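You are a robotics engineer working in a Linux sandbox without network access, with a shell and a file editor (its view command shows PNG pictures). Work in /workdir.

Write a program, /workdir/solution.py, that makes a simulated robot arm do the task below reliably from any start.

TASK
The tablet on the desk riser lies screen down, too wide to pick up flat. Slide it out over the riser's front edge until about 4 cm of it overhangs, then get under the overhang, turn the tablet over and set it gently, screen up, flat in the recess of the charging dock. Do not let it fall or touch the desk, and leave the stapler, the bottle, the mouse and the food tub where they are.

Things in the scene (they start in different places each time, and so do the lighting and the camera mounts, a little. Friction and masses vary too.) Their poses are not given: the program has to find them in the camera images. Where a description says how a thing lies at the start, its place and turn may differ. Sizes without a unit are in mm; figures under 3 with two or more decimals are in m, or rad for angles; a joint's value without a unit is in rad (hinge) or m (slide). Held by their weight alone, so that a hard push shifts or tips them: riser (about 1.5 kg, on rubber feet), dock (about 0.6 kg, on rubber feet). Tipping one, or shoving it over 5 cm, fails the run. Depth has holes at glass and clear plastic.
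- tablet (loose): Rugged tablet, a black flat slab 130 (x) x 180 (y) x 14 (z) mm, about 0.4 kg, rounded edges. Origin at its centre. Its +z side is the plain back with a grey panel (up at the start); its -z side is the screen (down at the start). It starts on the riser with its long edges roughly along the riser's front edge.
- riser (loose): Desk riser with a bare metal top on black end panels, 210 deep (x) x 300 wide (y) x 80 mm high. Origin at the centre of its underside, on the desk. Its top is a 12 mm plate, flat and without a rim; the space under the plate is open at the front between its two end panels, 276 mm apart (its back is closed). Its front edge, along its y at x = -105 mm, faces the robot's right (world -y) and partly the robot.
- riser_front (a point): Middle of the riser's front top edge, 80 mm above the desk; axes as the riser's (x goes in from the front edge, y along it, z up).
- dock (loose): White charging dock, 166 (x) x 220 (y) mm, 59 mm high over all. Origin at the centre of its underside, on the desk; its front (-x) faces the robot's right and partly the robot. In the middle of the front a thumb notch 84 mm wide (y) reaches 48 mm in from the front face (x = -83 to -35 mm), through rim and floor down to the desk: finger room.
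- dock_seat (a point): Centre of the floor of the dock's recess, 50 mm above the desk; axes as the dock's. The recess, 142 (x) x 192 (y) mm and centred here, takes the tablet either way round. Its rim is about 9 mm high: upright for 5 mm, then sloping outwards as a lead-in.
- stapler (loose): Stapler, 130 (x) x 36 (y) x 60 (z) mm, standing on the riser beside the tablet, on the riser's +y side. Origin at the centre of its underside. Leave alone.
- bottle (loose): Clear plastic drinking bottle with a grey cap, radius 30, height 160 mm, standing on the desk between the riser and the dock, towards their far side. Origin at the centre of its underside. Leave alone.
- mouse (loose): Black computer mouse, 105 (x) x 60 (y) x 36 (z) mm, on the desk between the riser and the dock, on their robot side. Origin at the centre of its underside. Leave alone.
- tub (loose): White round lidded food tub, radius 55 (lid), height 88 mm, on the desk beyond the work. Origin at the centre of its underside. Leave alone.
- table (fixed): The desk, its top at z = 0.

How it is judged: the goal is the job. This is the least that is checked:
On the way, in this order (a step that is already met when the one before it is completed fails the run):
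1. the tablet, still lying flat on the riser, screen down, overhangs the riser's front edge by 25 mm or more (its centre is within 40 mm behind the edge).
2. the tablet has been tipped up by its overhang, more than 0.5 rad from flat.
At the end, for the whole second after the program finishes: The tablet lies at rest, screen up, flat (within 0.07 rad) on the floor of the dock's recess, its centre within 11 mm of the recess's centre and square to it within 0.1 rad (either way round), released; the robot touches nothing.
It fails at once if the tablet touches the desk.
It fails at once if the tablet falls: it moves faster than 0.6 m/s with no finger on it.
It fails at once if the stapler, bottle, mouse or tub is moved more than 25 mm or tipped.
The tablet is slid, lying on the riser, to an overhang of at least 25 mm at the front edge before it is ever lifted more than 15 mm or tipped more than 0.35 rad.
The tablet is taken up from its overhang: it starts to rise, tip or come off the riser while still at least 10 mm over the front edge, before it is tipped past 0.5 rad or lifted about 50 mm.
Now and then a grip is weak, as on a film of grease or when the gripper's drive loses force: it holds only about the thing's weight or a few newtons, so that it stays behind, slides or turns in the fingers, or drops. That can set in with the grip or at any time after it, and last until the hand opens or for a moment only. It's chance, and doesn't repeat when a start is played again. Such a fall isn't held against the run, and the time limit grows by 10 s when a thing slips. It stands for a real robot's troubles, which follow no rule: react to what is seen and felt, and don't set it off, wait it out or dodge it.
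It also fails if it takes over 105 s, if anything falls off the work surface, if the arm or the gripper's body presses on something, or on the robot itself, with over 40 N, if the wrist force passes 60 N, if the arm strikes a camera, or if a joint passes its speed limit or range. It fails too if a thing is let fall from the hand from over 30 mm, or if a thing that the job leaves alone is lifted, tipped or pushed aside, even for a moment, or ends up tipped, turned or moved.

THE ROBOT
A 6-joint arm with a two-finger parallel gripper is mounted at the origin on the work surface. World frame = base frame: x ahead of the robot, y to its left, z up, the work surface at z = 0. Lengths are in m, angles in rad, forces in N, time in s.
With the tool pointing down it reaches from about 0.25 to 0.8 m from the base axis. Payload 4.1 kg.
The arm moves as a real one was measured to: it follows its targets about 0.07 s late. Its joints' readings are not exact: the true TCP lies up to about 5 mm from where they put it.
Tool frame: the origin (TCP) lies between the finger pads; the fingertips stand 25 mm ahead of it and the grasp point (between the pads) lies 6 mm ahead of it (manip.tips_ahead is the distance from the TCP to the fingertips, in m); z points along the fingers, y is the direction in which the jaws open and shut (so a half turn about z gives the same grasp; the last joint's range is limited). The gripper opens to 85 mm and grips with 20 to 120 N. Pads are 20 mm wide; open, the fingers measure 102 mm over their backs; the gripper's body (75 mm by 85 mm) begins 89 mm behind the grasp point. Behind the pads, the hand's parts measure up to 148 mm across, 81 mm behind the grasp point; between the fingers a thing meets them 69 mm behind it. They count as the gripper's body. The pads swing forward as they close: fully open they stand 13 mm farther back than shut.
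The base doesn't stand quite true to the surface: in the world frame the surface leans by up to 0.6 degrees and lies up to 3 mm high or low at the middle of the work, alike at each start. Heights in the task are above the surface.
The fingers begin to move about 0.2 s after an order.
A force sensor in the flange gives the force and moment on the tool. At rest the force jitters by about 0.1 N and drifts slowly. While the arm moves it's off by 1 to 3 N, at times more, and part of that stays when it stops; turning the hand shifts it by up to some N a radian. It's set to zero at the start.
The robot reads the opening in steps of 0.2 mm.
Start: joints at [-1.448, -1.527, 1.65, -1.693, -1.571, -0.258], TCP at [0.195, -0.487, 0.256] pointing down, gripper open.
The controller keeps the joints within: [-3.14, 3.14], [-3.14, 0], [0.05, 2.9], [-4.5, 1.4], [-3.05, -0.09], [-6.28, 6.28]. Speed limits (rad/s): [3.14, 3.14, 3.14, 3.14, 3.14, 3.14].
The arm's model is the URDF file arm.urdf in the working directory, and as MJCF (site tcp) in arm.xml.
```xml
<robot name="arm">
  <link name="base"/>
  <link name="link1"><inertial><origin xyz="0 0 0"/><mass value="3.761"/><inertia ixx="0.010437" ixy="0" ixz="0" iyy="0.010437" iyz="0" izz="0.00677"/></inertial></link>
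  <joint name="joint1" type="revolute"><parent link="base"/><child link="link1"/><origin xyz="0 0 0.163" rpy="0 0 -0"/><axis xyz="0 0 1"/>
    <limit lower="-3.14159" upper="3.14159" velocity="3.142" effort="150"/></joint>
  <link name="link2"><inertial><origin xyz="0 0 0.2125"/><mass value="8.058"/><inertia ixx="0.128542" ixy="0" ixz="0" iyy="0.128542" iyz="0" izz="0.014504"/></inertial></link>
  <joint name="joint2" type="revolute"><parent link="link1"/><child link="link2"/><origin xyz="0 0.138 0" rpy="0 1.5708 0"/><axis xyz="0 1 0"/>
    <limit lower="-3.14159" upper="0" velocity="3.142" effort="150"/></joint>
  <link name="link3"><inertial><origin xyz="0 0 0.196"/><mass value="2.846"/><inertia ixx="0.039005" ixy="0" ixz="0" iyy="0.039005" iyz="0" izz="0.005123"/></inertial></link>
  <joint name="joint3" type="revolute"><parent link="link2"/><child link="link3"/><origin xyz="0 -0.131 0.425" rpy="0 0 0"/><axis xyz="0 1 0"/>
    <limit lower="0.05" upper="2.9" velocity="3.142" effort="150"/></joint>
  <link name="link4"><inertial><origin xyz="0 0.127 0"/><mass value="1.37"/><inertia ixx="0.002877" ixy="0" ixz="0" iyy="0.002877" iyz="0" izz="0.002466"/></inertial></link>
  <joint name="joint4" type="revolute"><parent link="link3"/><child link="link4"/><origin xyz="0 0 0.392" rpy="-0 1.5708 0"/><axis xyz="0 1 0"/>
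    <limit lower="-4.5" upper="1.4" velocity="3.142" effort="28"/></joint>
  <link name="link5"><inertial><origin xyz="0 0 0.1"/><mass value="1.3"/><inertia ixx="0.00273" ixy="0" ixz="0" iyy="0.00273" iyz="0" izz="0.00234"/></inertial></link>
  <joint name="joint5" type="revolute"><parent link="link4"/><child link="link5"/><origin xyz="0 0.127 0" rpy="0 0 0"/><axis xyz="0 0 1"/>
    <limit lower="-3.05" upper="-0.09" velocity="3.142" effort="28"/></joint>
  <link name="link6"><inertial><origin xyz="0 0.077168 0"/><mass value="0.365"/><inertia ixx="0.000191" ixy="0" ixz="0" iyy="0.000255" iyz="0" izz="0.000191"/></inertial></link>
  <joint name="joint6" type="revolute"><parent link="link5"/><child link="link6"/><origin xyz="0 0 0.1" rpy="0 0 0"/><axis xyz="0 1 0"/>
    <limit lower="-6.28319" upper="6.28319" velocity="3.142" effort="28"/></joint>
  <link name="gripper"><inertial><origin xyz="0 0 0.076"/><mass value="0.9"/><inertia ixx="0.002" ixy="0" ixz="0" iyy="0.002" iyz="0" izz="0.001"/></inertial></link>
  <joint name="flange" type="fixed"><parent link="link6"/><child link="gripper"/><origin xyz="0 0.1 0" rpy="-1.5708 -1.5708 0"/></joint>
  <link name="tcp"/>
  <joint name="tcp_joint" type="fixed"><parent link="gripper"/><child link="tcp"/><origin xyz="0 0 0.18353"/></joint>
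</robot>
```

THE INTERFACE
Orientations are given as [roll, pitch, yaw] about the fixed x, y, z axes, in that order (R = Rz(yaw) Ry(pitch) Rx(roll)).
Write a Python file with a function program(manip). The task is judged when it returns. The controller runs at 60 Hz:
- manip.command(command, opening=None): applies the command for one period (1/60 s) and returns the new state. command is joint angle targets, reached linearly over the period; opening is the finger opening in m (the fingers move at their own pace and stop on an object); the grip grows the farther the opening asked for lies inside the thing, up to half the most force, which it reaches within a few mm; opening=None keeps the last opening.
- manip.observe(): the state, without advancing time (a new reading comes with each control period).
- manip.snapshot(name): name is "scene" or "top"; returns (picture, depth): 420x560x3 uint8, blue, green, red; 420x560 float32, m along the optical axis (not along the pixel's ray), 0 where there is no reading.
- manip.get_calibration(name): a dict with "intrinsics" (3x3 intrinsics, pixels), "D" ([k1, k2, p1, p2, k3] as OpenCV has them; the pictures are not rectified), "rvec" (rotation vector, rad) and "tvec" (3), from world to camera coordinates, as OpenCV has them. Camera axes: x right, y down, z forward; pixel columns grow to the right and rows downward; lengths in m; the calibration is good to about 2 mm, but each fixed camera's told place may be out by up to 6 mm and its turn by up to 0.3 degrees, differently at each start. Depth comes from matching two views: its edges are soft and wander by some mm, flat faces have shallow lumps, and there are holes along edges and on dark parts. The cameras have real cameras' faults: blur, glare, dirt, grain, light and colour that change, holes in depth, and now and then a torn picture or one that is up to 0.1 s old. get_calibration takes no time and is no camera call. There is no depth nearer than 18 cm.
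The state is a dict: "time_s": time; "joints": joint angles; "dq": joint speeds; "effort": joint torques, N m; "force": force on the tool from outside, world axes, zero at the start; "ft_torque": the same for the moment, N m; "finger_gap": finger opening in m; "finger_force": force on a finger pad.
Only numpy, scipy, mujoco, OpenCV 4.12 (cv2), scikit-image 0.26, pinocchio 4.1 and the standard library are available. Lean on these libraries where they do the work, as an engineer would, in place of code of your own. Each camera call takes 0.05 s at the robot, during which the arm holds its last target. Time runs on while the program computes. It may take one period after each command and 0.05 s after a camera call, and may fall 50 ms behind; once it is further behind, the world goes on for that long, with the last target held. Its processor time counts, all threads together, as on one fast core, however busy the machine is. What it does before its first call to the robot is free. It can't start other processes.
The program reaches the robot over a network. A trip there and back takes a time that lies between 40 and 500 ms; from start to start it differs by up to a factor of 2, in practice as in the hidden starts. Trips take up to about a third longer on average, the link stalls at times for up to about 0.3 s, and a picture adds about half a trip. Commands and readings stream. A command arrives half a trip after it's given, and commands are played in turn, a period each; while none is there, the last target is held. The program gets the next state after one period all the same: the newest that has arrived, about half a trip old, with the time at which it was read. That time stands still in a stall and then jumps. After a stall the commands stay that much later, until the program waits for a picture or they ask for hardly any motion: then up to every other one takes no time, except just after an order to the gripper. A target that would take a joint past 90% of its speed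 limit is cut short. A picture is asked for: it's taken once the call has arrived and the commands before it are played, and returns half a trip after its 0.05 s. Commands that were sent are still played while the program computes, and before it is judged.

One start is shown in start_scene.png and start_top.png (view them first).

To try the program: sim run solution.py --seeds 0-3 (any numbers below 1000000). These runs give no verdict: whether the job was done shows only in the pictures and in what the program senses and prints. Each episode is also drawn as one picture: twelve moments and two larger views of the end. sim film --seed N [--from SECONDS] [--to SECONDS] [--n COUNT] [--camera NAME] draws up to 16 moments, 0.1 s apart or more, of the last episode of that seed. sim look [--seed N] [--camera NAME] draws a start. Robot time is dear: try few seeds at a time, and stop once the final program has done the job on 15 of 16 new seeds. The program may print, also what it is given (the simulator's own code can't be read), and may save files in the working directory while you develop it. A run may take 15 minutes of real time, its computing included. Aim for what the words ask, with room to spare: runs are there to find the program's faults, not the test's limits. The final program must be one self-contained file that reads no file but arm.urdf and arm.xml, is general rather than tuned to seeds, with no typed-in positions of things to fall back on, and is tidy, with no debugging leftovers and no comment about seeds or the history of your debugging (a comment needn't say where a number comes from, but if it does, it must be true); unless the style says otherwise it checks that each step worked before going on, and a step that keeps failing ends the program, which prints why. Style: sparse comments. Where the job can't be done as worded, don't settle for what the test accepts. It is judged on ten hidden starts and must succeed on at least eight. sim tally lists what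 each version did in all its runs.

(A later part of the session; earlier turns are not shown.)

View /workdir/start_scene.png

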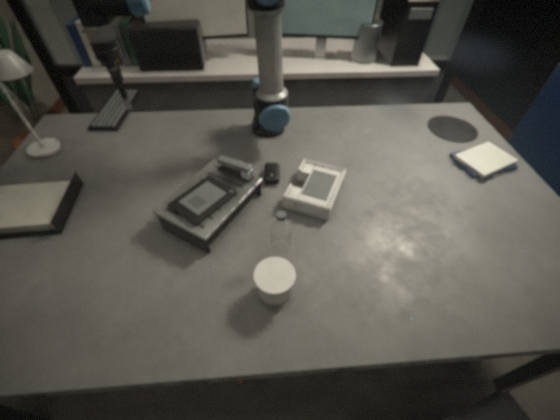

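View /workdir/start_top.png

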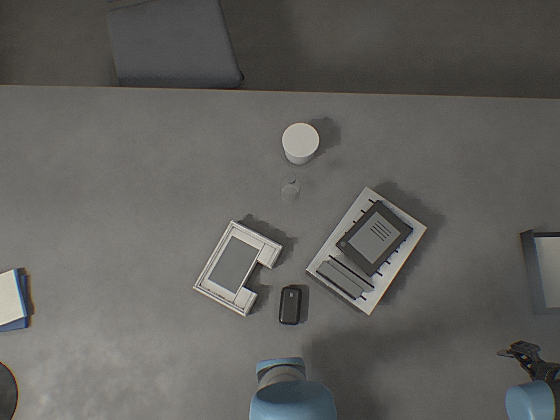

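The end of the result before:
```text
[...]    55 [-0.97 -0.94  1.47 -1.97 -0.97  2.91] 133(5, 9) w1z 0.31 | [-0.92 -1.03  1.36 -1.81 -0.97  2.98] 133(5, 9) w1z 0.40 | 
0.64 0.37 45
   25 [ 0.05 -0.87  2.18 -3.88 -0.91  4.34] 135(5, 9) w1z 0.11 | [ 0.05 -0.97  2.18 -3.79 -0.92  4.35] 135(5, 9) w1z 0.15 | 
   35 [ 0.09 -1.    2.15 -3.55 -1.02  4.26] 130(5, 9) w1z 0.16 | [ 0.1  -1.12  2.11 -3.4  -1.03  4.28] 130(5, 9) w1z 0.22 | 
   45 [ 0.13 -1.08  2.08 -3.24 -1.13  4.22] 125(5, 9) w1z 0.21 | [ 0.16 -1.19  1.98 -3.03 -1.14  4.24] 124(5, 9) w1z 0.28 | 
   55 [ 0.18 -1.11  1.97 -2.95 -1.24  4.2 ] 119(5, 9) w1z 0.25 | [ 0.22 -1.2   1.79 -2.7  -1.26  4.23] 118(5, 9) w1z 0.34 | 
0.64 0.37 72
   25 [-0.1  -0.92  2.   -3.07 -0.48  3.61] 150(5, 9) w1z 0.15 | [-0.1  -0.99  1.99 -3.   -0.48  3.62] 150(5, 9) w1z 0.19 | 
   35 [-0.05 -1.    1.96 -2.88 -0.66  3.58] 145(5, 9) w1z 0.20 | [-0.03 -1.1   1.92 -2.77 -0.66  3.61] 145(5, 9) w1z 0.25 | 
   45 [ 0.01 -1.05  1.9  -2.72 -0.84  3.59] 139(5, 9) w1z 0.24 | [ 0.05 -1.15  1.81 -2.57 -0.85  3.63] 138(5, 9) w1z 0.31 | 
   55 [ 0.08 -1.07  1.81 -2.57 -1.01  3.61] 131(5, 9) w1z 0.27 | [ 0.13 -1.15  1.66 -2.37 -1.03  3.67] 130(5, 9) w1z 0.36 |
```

```bash
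cd /workdir; cat > solution.py <<'E'
"""Slides a tablet over the riser's edge, tips it up, turns it over and lays it in the dock.

A hand pose is [x, y, z, yaw, tilt, roll] in the desk frame: tilt is the angle of the fingers
below the horizontal, and at roll 0 the jaws open sideways. A site is a frame on the surface
that bears the tablet, at the middle of the tablet's far edge, x pointing away from the hand.
"""
import cv2
import mujoco
import numpy as np
from scipy import ndimage
from scipy.interpolate import CubicSpline
from scipy.spatial.transform import Rotation

cv2.setNumThreads(1)

TABLET = np.array([0.130, 0.180, 0.014])
RISER = np.array([0.210, 0.300, 0.080])
DOCK = np.array([0.166, 0.220, 0.059])
SEAT_Z = 0.050
NOTCH_X, NOTCH_HALF = -0.035, 0.042
BOTTLE_RADIUS = 0.030

OVERHANG = 0.042
BITE = 0.027
WIDE, CRADLE = 0.085, 0.060
PAD_HALF = 0.011
CARRY_Z = 0.190
DOWN = np.pi / 2
RATE = 60

JOINT_LOW = np.array([-3.14, -3.14, 0.05, -4.5, -3.05, -6.28])
JOINT_HIGH = np.array([3.14, 0.0, 2.9, 1.4, -0.09, 6.28])
CAPSULES = [
    ("world", (0, 0, 0), (0, 0, 0.1), 0.076),
    ("link1", (0, 0, 0), (0, 0.15, 0), 0.062),
    ("link2", (0, 0, 0), (0, 0, 0.425), 0.056),
    ("link3", (0, 0, 0), (0, 0, 0.392), 0.044),
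    ("link3", (0, -0.02, 0.392), (0, 0.12, 0.392), 0.044),
    ("link5", (0, 0, -0.02), (0, 0, 0.1), 0.044),
    ("link6", (0, -0.02, 0), (0, 0.1, 0), 0.044),
    ("gripper", (0, 0, 0), (0, 0, 0.07), 0.046),
]


class Failure(Exception):
    pass


def frame(x=0.0, y=0.0, z=0.0, yaw=0.0, pitch=0.0):
    T = np.eye(4)
    T[:3, :3] = Rotation.from_euler("ZY", [yaw, pitch]).as_matrix()
    T[:3, 3] = x, y, z
    return T


def apply(T, points):
    return np.asarray(points) @ T[:3, :3].T + T[:3, 3]


def yaw_of(T):
    return np.arctan2(T[1, 0], T[0, 0])


def offset(base, T):
    """x, y and yaw of T in the frame base."""
    relative = np.linalg.inv(base) @ T
    return relative[0, 3], relative[1, 3], yaw_of(relative)


def smooth(s):
    s = np.clip(s, 0, 1)
    return s ** 3 * (10 - 15 * s + 6 * s ** 2)


def rectangle(size, x=0.0):
    return np.array([[1, -1], [1, 1], [-1, 1], [-1, -1]]) * size[:2] / 2 + [x, 0]


DOCK_OUTLINE = np.insert(rectangle(DOCK), 3, [[-DOCK[0] / 2, NOTCH_HALF], [NOTCH_X, NOTCH_HALF],
                                              [NOTCH_X, -NOTCH_HALF], [-DOCK[0] / 2, -NOTCH_HALF]], 0)
# The grey panels on the dock's floor and the tablet's back, measured in the top camera's pictures.
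DOCK_PANEL = rectangle([0.090, 0.140], 0.015)
BACK_PANEL = rectangle([0.090, 0.120])


class Camera:
    """The top camera. It reports in the desk frame, which is fitted to its first view."""

    def __init__(self, manip):
        self.manip = manip
        cal = manip.get_calibration("top")
        self.K = np.array(cal["intrinsics"], float)
        self.undistort, _ = cv2.initUndistortRectifyMap(
            self.K, np.array(cal["D"], float), None, self.K, (560, 420), cv2.CV_32FC2)
        self.pose = np.eye(4)
        self.pose[:3, :3] = Rotation.from_rotvec(cal["rvec"]).as_matrix()
        self.pose[:3, 3] = cal["tvec"]
        u, v = np.meshgrid(np.arange(560), np.arange(420))
        self.rays = np.dstack([u, v, np.ones_like(u)]) @ np.linalg.inv(self.K).T
        self.desk = None

    def look(self, count=1):
        shots = [self.manip.snapshot("top") for _ in range(count)]
        grey = np.median([cv2.cvtColor(p, cv2.COLOR_BGR2GRAY) for p, _ in shots], 0).astype("f4")
        self.shade = np.log(cv2.remap(grey, self.undistort, None, cv2.INTER_LINEAR) + 10)
        depths = np.array([d for _, d in shots])
        seen = (depths > 0).sum(0)
        depth = np.where(seen > 0, depths.sum(0) / np.maximum(seen, 1), np.nan)
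        depth = cv2.remap(depth, self.undistort, None, cv2.INTER_NEAREST, borderValue=np.nan)
        self.cloud = apply(np.linalg.inv(self.pose), self.rays * depth[..., None])
        if self.desk is None:
            self.level()
        self.height = self.cloud[..., 2].astype("f4")

    def level(self):
        p = self.cloud[::3, ::3].reshape(-1, 3)
        p = p[(p[:, 0] > 0.15) & (p[:, 0] < 0.85) & (abs(p[:, 1]) < 0.6) & (abs(p[:, 2]) < 0.03)]
        A, plane = np.c_[p[:, :2], np.ones(len(p))], np.array([0, 0, np.median(p[:, 2])])
        for band in (0.015, 0.008, 0.005):
            near = abs(A @ plane - p[:, 2]) < band
            plane = np.linalg.lstsq(A[near], p[near, 2], rcond=None)[0]
        self.desk = frame(z=plane[2])
        self.desk[:3, :3] = Rotation.from_rotvec([plane[1], -plane[0], 0]).as_matrix()
        self.pose = self.pose @ self.desk
        self.cloud = apply(np.linalg.inv(self.desk), self.cloud)

    def sample(self, image, T, xy):
        """Image values at a 2-D array of points xy in the plane z = 0 of the frame T."""
        uv = cv2.perspectiveTransform(xy.astype("f4"), self.K @ (self.pose @ T)[:3, [0, 1, 3]])
        return cv2.remap(image, uv, None, cv2.INTER_LINEAR, borderMode=cv2.BORDER_REPLICATE)

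    def search(self, mask, plane, reach, outline, yaws, cell=0.006):
        """Score and frame of the best match of an outline to a mask, near the plane's origin."""
        xs, ys = (np.arange(-r, r, cell) for r in reach)
        view = self.sample(mask.astype("f4"), plane, np.dstack(np.meshgrid(xs, ys)))
        half = int(np.linalg.norm(outline, axis=1).max() / cell) + 4
        best = (-np.inf, None)
        for yaw in yaws:
            inside = np.zeros((2 * half + 1,) * 2, "u1")
            corners = outline @ frame(yaw=yaw)[:2, :2].T / cell + half
            cv2.fillPoly(inside, [np.round(corners * 16).astype("i4")], 1, shift=4)
            ring = cv2.dilate(inside, np.ones((7, 7))) - inside
            kernel = (inside / inside.sum() - ring / ring.sum()).astype("f4")
            match = cv2.filter2D(view, -1, kernel, borderType=cv2.BORDER_CONSTANT)
            _, score, _, (i, j) = cv2.minMaxLoc(match)
            if score > best[0]:
                best = (score, plane @ frame(xs[i], ys[j], yaw=yaw))
        return best

    def refine(self, image, T, outlines, contrast, reach):
        """Score and frame after moving T in its plane to where the outlines meet edges.

        The image is to be higher inside an anticlockwise outline, lower inside a clockwise one.
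        """
        points, normals = [], []
        for outline in outlines:
            for a, b in zip(outline, np.roll(outline, -1, 0)):
                length = np.linalg.norm(b - a)
                along = np.arange(0.008, length - 0.007, 0.004) / length
                points += [a + s * (b - a) for s in along]
                normals += [np.array([b[1] - a[1], a[0] - b[0]]) / length] * len(along)
        points, normals = np.array(points), np.array(normals)
        lever = points[:, 0] * normals[:, 1] - points[:, 1] * normals[:, 0]
        step = 0.00025
        for r, count in ((reach, max(9, int(reach / 0.001))), (0.002, 7), (0.0007, 7)):
            across = np.arange(-2.5 * r - 0.004, 2.5 * r + 0.004, step)
            profile = self.sample(image, T, points[:, None] + across[:, None] * normals[:, None])
            drop = -ndimage.gaussian_filter1d(profile, 0.0012 / step, axis=1, order=1) * 0.005 / step
            drop = np.tanh(ndimage.uniform_filter1d(np.nan_to_num(drop), 3, axis=0) / contrast)
            grid = np.linspace(-r, r, count)
            moves = np.stack(np.meshgrid(grid, grid, grid / abs(lever).max()), -1).reshape(-1, 3)
            index = np.rint((moves @ np.c_[normals, lever].T - across[0]) / step).astype(int)
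            scores = drop[np.arange(len(points)), index].mean(1)
            dx, dy, turn = moves[scores.argmax()]
            T = T @ frame(dx, dy, yaw=turn)
        return scores.max(), T

    def find_stand(self, name, outline, top, band):
        """Frame, on the desk, of the riser or the dock; their fronts face the robot's right."""
        mask = (self.height > band[0]) & (self.height < band[1])
        score, T = self.search(mask, frame(0.5, 0, top), (0.4, 0.65), outline,
                               np.radians(np.arange(20, 105, 5)))
        if score < 0.7:
            raise Failure(f"the {name} is not in view")
        _, T = self.refine(np.clip(self.height, 0.015, top), T, [outline], 0.05, 0.012)
        return T @ frame(z=-top)

    def find_dock(self):
        dock = self.find_stand("dock", DOCK_OUTLINE, DOCK[2], (0.040, 0.068))
        score, seat = self.refine(self.shade, dock @ frame(z=SEAT_Z), [DOCK_PANEL[::-1]], 0.2, 0.005)
        return seat @ frame(z=-SEAT_Z) if score > 0.3 else dock

    def fit_tablet(self, guess, screen_up, reach):
        """Score and frame of the tablet's centre, in the plane of the guess."""
        eye = np.linalg.inv(self.pose @ guess)[:3, 3]
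        silhouette = rectangle(TABLET[:2] + 0.6 * TABLET[2] * abs(eye[:2] / eye[2]))[::-1]
        outlines = [silhouette]
        if not screen_up:
            outlines.append(BACK_PANEL - TABLET[2] / 2 * eye[:2] / eye[2])
        return self.refine(self.shade, guess, outlines, 0.3, reach)

    def find_on_riser(self, riser):
        rise = self.height - RISER[2]
        mask = ((rise > 0.007) & (rise < 0.025)) | np.isnan(rise)
        score, T = self.search(mask, riser @ frame(z=RISER[2] + TABLET[2]), (0.2, 0.2),
                               rectangle(TABLET), np.radians(np.arange(-90, 90, 5)))
        return score, T @ frame(z=-TABLET[2] / 2)

    def obstacles(self):
        """Top points of what stands on the desk, without the robot."""
        robot = ndimage.binary_dilation(self.height > 0.19, iterations=5)
        standing = ndimage.binary_opening(self.height > 0.02, iterations=1) & ~robot
        p = self.cloud[standing]
        p = p[(np.hypot(p[:, 0], p[:, 1]) > 0.2) & (p[:, 0] > 0) & (p[:, 0] < 0.9) & (abs(p[:, 1]) < 0.9)]
        p = p[np.argsort(-p[:, 2])]
        return p[np.unique(np.round(p[:, :2] / 0.008), axis=0, return_index=True)[1]]


def tip_reach(gap):
    """Distance from the TCP to the fingertips, which swing back as the jaws open."""
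    return 0.025 - 0.013 * (gap / WIDE) ** 2.6


def hand_matrix(pose):
    T = frame(*pose[:3])
    T[:3, :3] = Rotation.from_euler("ZYZ", [pose[3], np.pi / 2 + pose[4], pose[5]]).as_matrix()
    return T


def cradle(site, lift, tilt, gap, roll, below=0.0, back=0.0):
    """Hand pose whose lower pad bears the near edge of a tablet tipped up by lift on the site."""
    edge = TABLET[0] * np.array([-np.cos(lift), 0, np.sin(lift)])
    tcp = edge + apply(frame(pitch=tilt), [BITE - tip_reach(gap) - back, 0, gap / 2 - below])
    return np.r_[apply(site, tcp), yaw_of(site), tilt, roll]


def holding(site, tilt, roll, above=0.0):
    return cradle(site @ frame(z=above), tilt, tilt, TABLET[2], roll)


def held_tablet(site, tilt, above):
    return site @ frame(z=above, pitch=tilt) @ frame(-TABLET[0] / 2, 0, TABLET[2] / 2)


class Arm:
    def __init__(self, manip, model):
        self.manip, self.model, self.data = manip, model, mujoco.MjData(model)
        self.state = manip.observe()
        self.q = np.array(self.state["joints"])
        self.desk = np.eye(4)
        self.pose = None

    def fk(self, q):
        self.data.qpos[:] = q
        mujoco.mj_kinematics(self.model, self.data)
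        T = np.eye(4)
        T[:3, :3], T[:3, 3] = self.data.site_xmat[0].reshape(3, 3), self.data.site_xpos[0]
        return T

    def ik(self, pose, q):
        goal, J = self.desk @ hand_matrix(pose), np.zeros((6, 6))
        for _ in range(40):
            T = self.fk(q)
            error = np.r_[goal[:3, 3] - T[:3, 3], cv2.Rodrigues(goal[:3, :3] @ T[:3, :3].T)[0].ravel()]
            if abs(error).max() < 1e-5:
                return q
            mujoco.mj_comPos(self.model, self.data)
            mujoco.mj_jacSite(self.model, self.data, J[:3], J[3:], 0)
            step = np.linalg.solve(J.T @ J + 1e-6 * np.eye(6), J.T @ error)
            q = q + step / max(1, abs(step).max() / 0.3)
        raise Failure("a pose is out of the arm's reach")

    def solve(self, poses):
        joints = [self.q]
        for pose in poses:
            joints.append(self.ik(pose, joints[-1]))
        return np.array(joints[1:])

    def start(self, desk, yaw):
        self.desk = desk
        T = np.linalg.inv(desk) @ self.fk(self.q)
        turn = frame(yaw=yaw, pitch=np.pi).T @ T
        self.pose = np.r_[T[:3, 3], yaw, DOWN, yaw_of(turn)]

    def send(self, q, gap=None):
        self.q = q
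        self.state = self.manip.command(q, gap)

    def wait(self, seconds, gap=None):
        for _ in range(round(seconds * RATE)):
            self.send(self.q, gap)

    def wait_for(self, condition, seconds, gap=None):
        for _ in range(round(seconds * RATE)):
            if condition(self.state):
                return True
            self.send(self.q, gap)
        return False

    def settle(self):
        self.wait_for(lambda s: abs(s["joints"] - self.q).max() < 0.001, 1.5)

    def follow(self, path, seconds, gap=None):
        """Runs through path(s), s from 0 to 1, with the jaws at gap(s)."""
        knots = np.linspace(0, 1, max(8, int(seconds * 12)))
        joints = self.solve([path(s) for s in knots])
        if (joints < JOINT_LOW).any() or (joints > JOINT_HIGH).any():
            raise Failure("a move would pass a joint's range")
        joints += np.outer(1 - smooth(knots), self.q - joints[0])
        spline = CubicSpline(knots, joints, bc_type="clamped")
        ticks = int(RATE * max(seconds, abs(spline(knots, 1)).max() / 2.3))
        for s in np.arange(1, ticks + 1) / ticks:
            self.send(spline(s), gap and gap(min(1, s + 0.13 * RATE / ticks)))
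            if np.linalg.norm(self.state["force"]) > 35:
                self.q = np.array(self.state["joints"])
                self.wait(0.2)
                raise Failure("the hand ran into something")
        self.pose = path(1)

    def move(self, *poses, speed=0.3, gap=None):
        """Straight legs through the poses, with rounded corners."""
        start = self.pose
        legs = np.diff([start, *poses], axis=0)
        length = np.maximum(np.linalg.norm(legs[:, :3], axis=1), 0.2 * abs(legs[:, 3:]).max(1))
        spans = 0.4 + length / speed
        starts = np.r_[0, np.cumsum(spans[:-1] - 0.5 * np.minimum(spans[:-1], spans[1:]))]
        total = starts[-1] + spans[-1]
        self.follow(lambda s: start + smooth((s * total - starts) / spans) @ legs, total,
                    None if gap is None else lambda s: gap)

    def touch_down(self, travel, felt, lead):
        """Lowers the hand until felt(force, torque) and returns the distance gone, or None.

        The target stays within lead of the last reading, so the link's delay can't build up force.
        """
        self.settle()
        rest = []
        for _ in range(8):
            self.send(self.q)
            rest.append(np.r_[self.state["force"], self.state["ft_torque"]])
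        rest, start, top = np.mean(rest, 0), self.pose, self.fk(self.state["joints"])[2, 3]
        down, sent, count = np.array([0, 0, -1, 0, 0, 0]), 0.0, 0
        for _ in range(10 * RATE):
            gone = top - self.fk(self.state["joints"])[2, 3]
            change = np.r_[self.state["force"], self.state["ft_torque"]] - rest
            count = count + 1 if felt(change[:3], change[3:]) else 0
            if count == 1:
                contact = gone
            if count == 3:
                self.pose = start + down * contact
                self.send(self.ik(self.pose, self.q))
                return contact
            if gone > travel:
                break
            sent = max(sent, min(sent + 0.008 / RATE, gone + lead))
            self.pose = start + down * sent
            self.send(self.ik(self.pose, self.q))
        return None

    def margin(self, q, obstacles):
        """Least room, in m, that the arm and the hand keep to things, to each other and to limits."""
        T = np.linalg.inv(self.desk) @ self.fk(q)
        room = [mujoco.mj_geomDistance(self.model, self.data, i, j, 0.2, None) - 0.015
                for i in range(3) for j in range(4, len(CAPSULES))]
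        room.append(0.3 * min((q - JOINT_LOW).min(), (JOINT_HIGH - q).min()))
        balls = [np.c_[apply(T, HAND_BALLS[:, :3]), HAND_BALLS[:, 3]]]
        for i in range(3, len(CAPSULES)):
            radius, half = self.model.geom_size[i, :2]
            axis = self.data.geom_xmat[i].reshape(3, 3)[:, 2]
            centres = self.data.geom_xpos[i] + np.outer(np.arange(-half, half + 0.01, 0.025), axis)
            balls.append(np.c_[centres, np.full(len(centres), radius)])
        balls = np.vstack(balls)
        balls = balls[balls[:, 2] - balls[:, 3] < 0.2]
        apart = balls[:, None, :3] - obstacles
        apart[..., 2] = np.maximum(apart[..., 2], 0)
        room += list(np.linalg.norm(apart, axis=2).min(1, initial=1) - balls[:, 3])
        return min(*room, *(balls[:, 2] - balls[:, 3]))


# The fingers and their linkage, as balls (x, y, z, radius) in the tool frame.
HAND_BALLS = np.array([(x * half, y * side, z, radius) for x in (-1, 1) for y in (-1, 1)
                       for half, side, z, radius in (
                           (0.005, 0.033, 0.013, 0.007), (0.005, 0.037, -0.015, 0.009),
                           (0.005, 0.049, -0.032, 0.011), (0.005, 0.056, -0.052, 0.011),
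                           (0.009, 0.063, -0.075, 0.011), (0.025, 0.030, -0.095, 0.013))])


def arm_model():
    spec = mujoco.MjSpec.from_file("arm.xml")
    for body, a, b, radius in CAPSULES:
        spec.body(body).add_geom(type=mujoco.mjtGeom.mjGEOM_CAPSULE, fromto=a + b, size=[radius, 0, 0])
    return spec.compile()


class Job:
    def __init__(self, manip):
        model = arm_model()
        self.camera = Camera(manip)
        self.arm = Arm(manip, model)
        self.roll = np.pi / 2
        self.shift = np.zeros(3)

    def survey(self):
        camera = self.camera
        camera.look(3)
        self.riser = camera.find_stand("riser", rectangle(RISER), RISER[2], (0.066, 0.15))
        self.dock = camera.find_dock()
        self.obstacles = camera.obstacles()
        self.arm.start(camera.desk, yaw_of(self.riser))

    def robot(self, T):
        """Where the arm has to go for a frame that the camera saw."""
        return frame(*self.shift) @ T

    def around(self, stand, size):
        local = apply(np.linalg.inv(stand), self.obstacles)
        return self.obstacles[(abs(local[:, :2]) > size[:2] / 2 + 0.012).any(1)]

    def choose_tilt(self, site, obstacles):
        """The flattest hand that has room to get under the tablet's near edge."""
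        arm, margins = self.arm, {}
        q = arm.solve(np.linspace(arm.pose, holding(site, DOWN, self.roll, 0.1), 5))[-1]
        for tilt in np.radians(np.arange(55, 24, -5)):
            q = arm.ik(holding(site, tilt, self.roll), q)
            margins[tilt] = min(arm.margin(arm.ik(pose, q), obstacles) for pose in (
                holding(site, tilt, self.roll),
                cradle(site, 0, tilt, CRADLE, self.roll, 0.008),
                cradle(site, 0, tilt, CRADLE, self.roll, 0.008, 0.04)))
        print({round(np.degrees(t)): round(m * 1000) for t, m in margins.items()})
        enough = min(0.012, max(margins.values()) - 0.002)
        if enough < 0:
            raise Failure("there is no room for the hand")
        return min(tilt for tilt, margin in margins.items() if margin >= enough)

    def upright(self, T, x, z):
        """Open hand pointing down, its fingertips at x in the frame T and at height z."""
        p = apply(self.robot(T), [x, 0, 0])
        return np.array([p[0], p[1], z + self.shift[2] + tip_reach(WIDE), yaw_of(T), DOWN, 0])

    def find_tablet(self):
        score, T = self.camera.find_on_riser(self.riser)
        fit, T = self.camera.fit_tablet(T, False, 0.01)
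        print("tablet", score, fit, offset(self.riser, T))
        return T

    def feel_height(self, tablet):
        arm, top = self.arm, RISER[2] + TABLET[2]
        arm.move(self.upright(tablet, 0.03, 0.2), self.upright(tablet, 0.03, top + 0.011), speed=0.4)
        gone = arm.touch_down(0.025, lambda force, torque: force[2] > 4, 0.0015)
        if gone is None:
            raise Failure("the fingers did not find the tablet's back")
        self.shift[2] += 0.011 - gone
        print("shift", self.shift)

    def slide_out(self, tablet):
        arm, behind = self.arm, TABLET[0] / 2 + PAD_HALF
        low, high = RISER[2] + 0.004, RISER[2] + 0.035
        y = np.clip(offset(self.riser, tablet)[1], -0.04, -0.03)
        goal = self.riser @ frame(TABLET[0] / 2 - RISER[0] / 2 - OVERHANG, y)
        arm.move(self.upright(tablet, 0.03, high), self.upright(tablet, behind + 0.016, high),
                 self.upright(tablet, behind + 0.016, low), speed=0.2, gap=WIDE)
        arm.move(self.upright(goal, behind, low), speed=0.05)
        arm.move(self.upright(goal, behind + 0.008, low), self.upright(goal, behind + 0.008, 0.16), speed=0.25)
        return goal

    def tip_up(self, site, tilt, top):
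        arm = self.arm
        arm.move(cradle(site, 0, tilt, CRADLE, self.roll, 0.008), speed=0.1)
        arm.move(cradle(site, 0, tilt, CRADLE, self.roll), speed=0.05)

        def gap(s):
            return CRADLE + smooth(s) * (0.022 - CRADLE)

        arm.follow(lambda s: cradle(site, smooth(s) * top, tilt + smooth(s) * (top - tilt), gap(s), self.roll),
                   2.0, gap)
        arm.move(holding(site, top, self.roll, 0.002), gap=0.0)
        arm.wait_for(lambda s: s["finger_force"] > 30, 1.5)

    def lay_down(self, site, tilt):
        arm = self.arm
        arm.wait_for(lambda s: s["finger_gap"] > TABLET[2] + 0.002, 1.5, TABLET[2] + 0.005)

        def gap(s):
            return TABLET[2] + 0.005 + smooth(s) * (CRADLE - TABLET[2] - 0.005)

        arm.follow(lambda s: cradle(site, (1 - smooth(s)) * tilt, tilt, gap(s), self.roll), 2.5, gap)
        arm.move(cradle(site, 0, tilt, CRADLE, self.roll, 0.008), speed=0.03)
        arm.move(cradle(site, 0, tilt, CRADLE, self.roll, 0.008, 0.04), speed=0.1)

    def pivot(self, site, start, end):
        self.arm.follow(lambda s: holding(site, start + smooth(s) * (end - start), self.roll, 0.008), 1.6)

    def see_held(self, site, tilt, above, screen_up):
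        guess = frame(*-self.shift) @ held_tablet(site, tilt, above)
        self.camera.look()
        score, T = self.camera.fit_tablet(guess, screen_up, 0.024)
        print("held", round(score, 2), np.round(offset(guess, T), 4))
        return T

    def run(self):
        arm, camera = self.arm, self.camera
        self.survey()
        tablet = self.find_tablet()
        self.feel_height(tablet)
        goal = self.slide_out(tablet)
        site = self.robot(goal @ frame(TABLET[0] / 2, 0, RISER[2]))
        tilt = self.choose_tilt(site, self.around(self.riser, RISER))
        arm.move(cradle(site @ frame(z=0.04), 0, tilt, CRADLE, self.roll, 0.008, 0.08),
                 cradle(site, 0, tilt, CRADLE, self.roll, 0.008, 0.07), gap=CRADLE)
        camera.look()
        tablet = self.find_tablet()
        dx, dy, turn = offset(goal, tablet)
        self.shift -= self.riser[:3, 0] * dx
        print("shift", self.shift)
        site = self.robot(tablet @ frame(TABLET[0] / 2, 0, -TABLET[2] / 2))
        top = max(tilt, 0.56)
        arm.move(cradle(site, 0, tilt, CRADLE, self.roll, 0.008, 0.05))
        self.tip_up(site, tilt, top)
        arm.move(holding(site, top, self.roll, 0.008))
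        self.see_held(site, top, 0.008, False)
        self.pivot(site, top, DOWN)
        self.roll = -self.roll
        arm.move(holding(site, DOWN, self.roll, 0.008))
        self.pivot(site, DOWN, top)
        seat = self.dock @ frame(TABLET[0] / 2 - 0.0015, 0, SEAT_Z)
        target = self.robot(seat)
        land = self.choose_tilt(target, self.around(self.dock, DOCK))
        self.see_held(site, top, 0.008, True)
        carry = max(top, land)
        arm.move(holding(site, carry, self.roll, CARRY_Z - RISER[2]),
                 holding(target, carry, self.roll, CARRY_Z - SEAT_Z),
                 holding(target, land, self.roll, 0.025), speed=0.35)
        for _ in range(2):
            arm.wait(0.15)
            seen = self.see_held(target, land, 0.025, True) @ frame(TABLET[0] / 2, 0, -TABLET[2] / 2)
            dx, dy, _ = offset(seat, seen)
            turn = yaw_of(seen @ frame(yaw=np.pi / 2)) - np.pi / 2 - yaw_of(seat)
            print("dock", np.round([dx, dy, turn], 4))
            target = target @ np.linalg.inv(frame(dx, dy, yaw=turn))
            arm.move(holding(target, land, self.roll, 0.025))
        arm.move(holding(target, land, self.roll, 0.008), speed=0.1)
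        gone = arm.touch_down(0.02, lambda force, torque: force[2] > 3, 0.002)
        print("gone", gone)
        target = target @ frame(z=0.008 - gone + 0.0005)
        self.lay_down(target, land)
        arm.move(cradle(target @ frame(z=0.04), 0, land, CRADLE, self.roll, 0.008, 0.1))
        camera.look()
        score, T = camera.fit_tablet(self.dock @ frame(z=SEAT_Z + TABLET[2] / 2), True, 0.02)
        print("final", score, np.round(offset(self.dock, T), 4))


def program(manip):
    try:
        Job(manip).run()
    except Failure as reason:
        print(f"Stopped: {reason}.")
E
cat > mkdev.sh <<'E'
#!/bin/bash
# dev.py = solution.py + a recording wrapper
{ cat solution.py; cat wrap.py; } > dev.py
E
chmod +x mkdev.sh; mkdir -p logs
cat > wrap.py <<'E'

import pickle, time, sys
class _Rec:
    def __init__(s,m): s.m=m;s.log=[];s.shots=[];s.gap=None;s.tips_ahead=m.tips_ahead;s.last=None
    def command(s,q,g=None):
        if g is not None: s.gap=g
        st=s.m.command(q,g);f=sys._getframe(1);tag=''
        while f:
            if type(f.f_locals.get('self')).__name__=='Job': tag=f.f_code.co_name;break
            f=f.f_back
        s.log.append((np.array(q),s.gap,st,tag));return st
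    def observe(s): return s.m.observe()
    def get_calibration(s,n): return s.m.get_calibration(n)
    def snapshot(s,n):
        r=s.m.snapshot(n);s.shots.append((s.m.observe()['time_s'],n,r));return r
_program=program
_fit=Camera.fit_tablet;_fits=[]
def _f(self,guess,up,reach):
    r=_fit(self,guess,up,reach);g=np.dstack(np.meshgrid(np.arange(-.11,.11,.001),np.arange(-.13,.13,.001)))
    _fits.append((guess,up,r,self.shade,self.height,self.pose,self.K));return r
Camera.fit_tablet=_f
def program(manip):
    r=_Rec(manip)
    try: _program(r)
    finally:
        n=f'logs/{time.time_ns()}.pkl';print(n)
        pickle.dump(dict(log=r.log,shots=r.shots,fits=_fits,cal=manip.get_calibration('top')),open(n,'wb'))
E
cat > t2.py <<'E'
from solution import *
import pickle,glob,time
class M:
    tips_ahead=.025
    def __init__(s,d): s.d=d;s.i=0
    def get_calibration(s,n): return s.d['top_cal']
    def snapshot(s,n): s.i+=1;return s.d['top'][(s.i-1)%len(s.d['top'])]
    def observe(s): return dict(joints=np.array([-1.448,-1.527,1.65,-1.693,-1.571,-.258]))
if __name__=='__main__':
  P=[]
  for f in sorted(glob.glob('data/g_*.pkl')):
    j=Job(M(pickle.load(open(f,'rb'))));t=time.process_time();j.survey();T=j.find_tablet();t1=time.process_time()-t
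    c=j.camera;d0=c.find_stand("dock", DOCK_OUTLINE, DOCK[2], (0.040, 0.068));print(np.round(offset(d0,j.dock),4),j.arm.pose.round(2))
    P.append(c.sample(np.exp(c.shade),j.dock@frame(z=.05),np.dstack(np.meshgrid(np.arange(-.1,.1,.00025),np.arange(-.12,.12,.00025)))))
    t=time.process_time()
    j.choose_tilt(j.riser@frame(-.017,-.035,.08),j.around(j.riser,RISER));j.choose_tilt(j.dock@frame(.0635,0,.05),j.around(j.dock,DOCK));print(t1,time.process_time()-t,len(j.obstacles))
  P=np.mean(P,0);gx=np.gradient(P[280:680].mean(0));gy=np.gradient(P[:,340:600].mean(1))
  print(gx[270:320].argmin()*.25-32.5,gx[600:680].argmax()*.25+50,gy[170:240].argmin()*.25-77.5,gy[720:800].argmax()*.25+60)
E
python3 t2.py
```

```text
tablet 0.8967173099517822 0.9517484 (np.float64(0.016867541889685755), np.float64(-0.030232011954634208), np.float64(-0.008218589689555696))
[ 0.0006 -0.0032  0.    ] [ 0.2  -0.49  0.26  0.89  1.57 -1.06]
{55: 50, 50: 50, 45: 51, 40: 52, 35: 52, 30: 53, 25: 54}
{55: 20, 50: 20, 45: 21, 40: 22, 35: 22, 30: 23, 25: 24}
1.9157302020000002 0.26574681599999916 2792
tablet 0.908005952835083 0.7242552 (np.float64(0.02156273140689169), np.float64(-0.020241239674144096), np.float64(0.09790995280738139))
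[ 0.     -0.0035 -0.    ] [ 0.19 -0.49  0.26  0.86  1.57 -1.1 ]
{55: 50, 50: 50, 45: 51, 40: 51, 35: 45, 30: 38, 25: 33}
{55: 20, 50: 20, 45: 21, 40: 22, 35: 22, 30: 23, 25: 24}
1.8791576490000006 0.4410420720000001 2610
tablet 0.9055430889129639 0.86084974 (np.float64(0.00152986850403624), np.float64(-0.03372371686996145), np.float64(-0.007629155342935325))
[ 0.0021  0.0008 -0.0038] [ 0.19 -0.49  0.26  1.08  1.57 -0.87]
{55: 38, 50: 37, 45: 36, 40: 36, 35: 36, 30: 36, 25: 36}
{55: 20, 50: 20, 45: 21, 40: 22, 35: 15, 30: 0, 25: -9}
1.4572283119999998 0.4378800199999997 2655
tablet 0.880416989326477 0.80560523 (np.float64(0.00020719940591029315), np.float64(-0.025294432029358882), np.float64(-0.07175094419018378))
[ 0.0023 -0.0008 -0.0038] [ 0.19 -0.49  0.26  1.23  1.57 -0.72]
{55: 34, 50: 33, 45: 33, 40: 32, 35: 32, 30: 32, 25: 32}
{55: 20, 50: 20, 45: 21, 40: 22, 35: 22, 30: 23, 25: 24}
1.8317639509999992 0.4239177670000007 2708
tablet 0.8853937983512878 0.94069904 (np.float64(0.010151526086142643), np.float64(-0.04136814111384135), np.float64(-0.08476277397962885))
[ 0.0027 -0.0023  0.007 ] [ 0.2  -0.49  0.26  0.94  1.57 -1.01]
{55: 50, 50: 50, 45: 51, 40: 52, 35: 52, 30: 53, 25: 54}
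{55: 20, 50: 20, 45: 21, 40: 22, 35: 22, 30: 23, 25: 24}
1.7092747369999977 0.4127139540000009 2627
tablet 0.9050408601760864 0.91674215 (np.float64(0.004629128241843139), np.float64(-0.04299184155263558), np.float64(-0.14719578475093964))
[ 0.0007 -0.0018 -0.0038] [ 0.19 -0.49  0.25  1.    1.57 -0.95]
{55: 50, 50: 50, 45: 51, 40: 48, 35: 44, 30: 40, 25: 38}
{55: 20, 50: 20, 45: 21, 40: 22, 35: 22, 30: 23, 25: 24}
1.7231051940000022 0.40187283499999893 2638
tablet 0.9026303887367249 0.9542539 (np.float64(0.013347346163736673), np.float64(-0.01798900363334688), np.float64(-0.024388865738096583))
[-0.0002 -0.0027 -0.0094] [ 0.19 -0.49  0.26  0.87  1.57 -1.08]
{55: 50, 50: 50, 45: 51, 40: 52, 35: 52, 30: 53, 25: 54}
{55: 20, 50: 20, 45: 21, 40: 22, 35: 22, 30: 23, 25: 24}
1.7077495999999996 0.32758436999999674 2667
tablet 0.8950360417366028 0.89134437 (np.float64(0.02090089936093646), np.float64(-0.02998896903214532), np.float64(-0.010542838405417285))
[ 0.0027 -0.0019  0.    ] [ 0.19 -0.49  0.26  0.96  1.57 -0.99]
{55: 29, 50: 28, 45: 27, 40: 26, 35: 26, 30: 26, 25: 26}
{55: 20, 50: 20, 45: 21, 40: 22, 35: 22, 30: 23, 25: 13}
1.5086441499999985 0.37911004700000106 2710
tablet 0.9113349318504333 0.95536 (np.float64(0.01199892892665877), np.float64(-0.037740424991292154), np.float64(-0.095096574984167))
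[ 0.0002 -0.0019  0.0038] [ 0.19 -0.49  0.26  1.17  1.57 -0.79]
{55: 45, 50: 42, 45: 39, 40: 37, 35: 34, 30: 30, 25: 25}
{55: 20, 50: 20, 45: 21, 40: 22, 35: 22, 30: 23, 25: 24}
1.3204466530000012 0.20336029499999952 2730
tablet 0.9034230709075928 0.8630897 (np.float64(0.009014804470763693), np.float64(-0.03250944069870598), np.float64(-0.15589511957392982))
[ 0.0023 -0.0017  0.    ] [ 0.19 -0.49  0.25  1.16  1.57 -0.79]
{55: 50, 50: 50, 45: 51, 40: 52, 35: 52, 30: 53, 25: 54}
{55: 20, 50: 20, 45: 14, 40: 7, 35: 1, 30: -2, 25: -6}
1.3756344240000011 0.4353028200000004 2701
tablet 0.8985467553138733 0.9407758 (np.float64(0.021755542919090654), np.float64(-0.01888096925407351), np.float64(0.02726792655699579))
[-0.0035 -0.0033  0.    ] [ 0.19 -0.49  0.26  0.91  1.57 -1.04]
{55: 30, 50: 32, 45: 33, 40: 30, 35: 27, 30: 25, 25: 21}
{55: 20, 50: 20, 45: 21, 40: 22, 35: 22, 30: 23, 25: 24}
1.640538983999999 0.25244920099999746 2715
tablet 0.8826153874397278 0.885392 (np.float64(0.01575593609191095), np.float64(-0.034175769427862934), np.float64(0.059245384719023915))
[-0.     -0.0038 -0.0108] [ 0.19 -0.49  0.26  0.86  1.57 -1.09]
{55: 50, 50: 50, 45: 51, 40: 52, 35: 52, 30: 53, 25: 51}
{55: 20, 50: 20, 45: 21, 40: 22, 35: 22, 30: 23, 25: 24}
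1.3705644469999996 0.4220537610000008 2683
tablet 0.8846116662025452 0.9128326 (np.float64(0.018246515847107493), np.float64(-0.04594452369130464), np.float64(-0.12998173349024914))
[0.0042 0.0017 0.0038] [ 0.19 -0.49  0.26  0.92  1.57 -1.03]
{55: 24, 50: 23, 45: 21, 40: 20, 35: 19, 30: 19, 25: 19}
{55: 20, 50: 20, 45: 21, 40: 22, 35: 19, 30: 10, 25: -7}
1.7268054930000005 0.4684991849999989 2731
tablet 0.9037545919418335 0.94849384 (np.float64(0.020912615565266725), np.float64(-0.039163916130100285), np.float64(-0.12953954584882543))
[ 0.0032  0.     -0.    ] [ 0.2  -0.49  0.26  0.96  1.57 -0.99]
{55: 34, 50: 33, 45: 32, 40: 31, 35: 31, 30: 31, 25: 31}
{55: 20, 50: 20, 45: 21, 40: 21, 35: 14, 30: 8, 25: 3}
1.7232020390000002 0.39396819799999605 2729
tablet 0.8963782787322998 0.812634 (np.float64(0.012619596041450593), np.float64(-0.022843845835744725), np.float64(0.04459375794419076))
[0.0012 0.0004 0.0038] [ 0.19 -0.49  0.25  1.2   1.57 -0.75]
{55: 32, 50: 31, 45: 30, 40: 30, 35: 29, 30: 29, 25: 29}
{55: 20, 50: 20, 45: 21, 40: 13, 35: -3, 30: -19, 25: -35}
1.730869858999995 0.3158396379999999 2657
tablet 0.8879494071006775 0.9801162 (np.float64(0.022880955588482632), np.float64(-0.02134757955359831), np.float64(0.016368998623293027))
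[-0.0019 -0.0044  0.007 ] [ 0.19 -0.49  0.25  0.87  1.57 -1.08]
{55: 50, 50: 50, 45: 51, 40: 52, 35: 43, 30: 34, 25: 28}
{55: 20, 50: 20, 45: 21, 40: 22, 35: 22, 30: 23, 25: 24}
1.696229871 0.42864654800000324 2622
-30.0 60.0 -70.0 70.0
```

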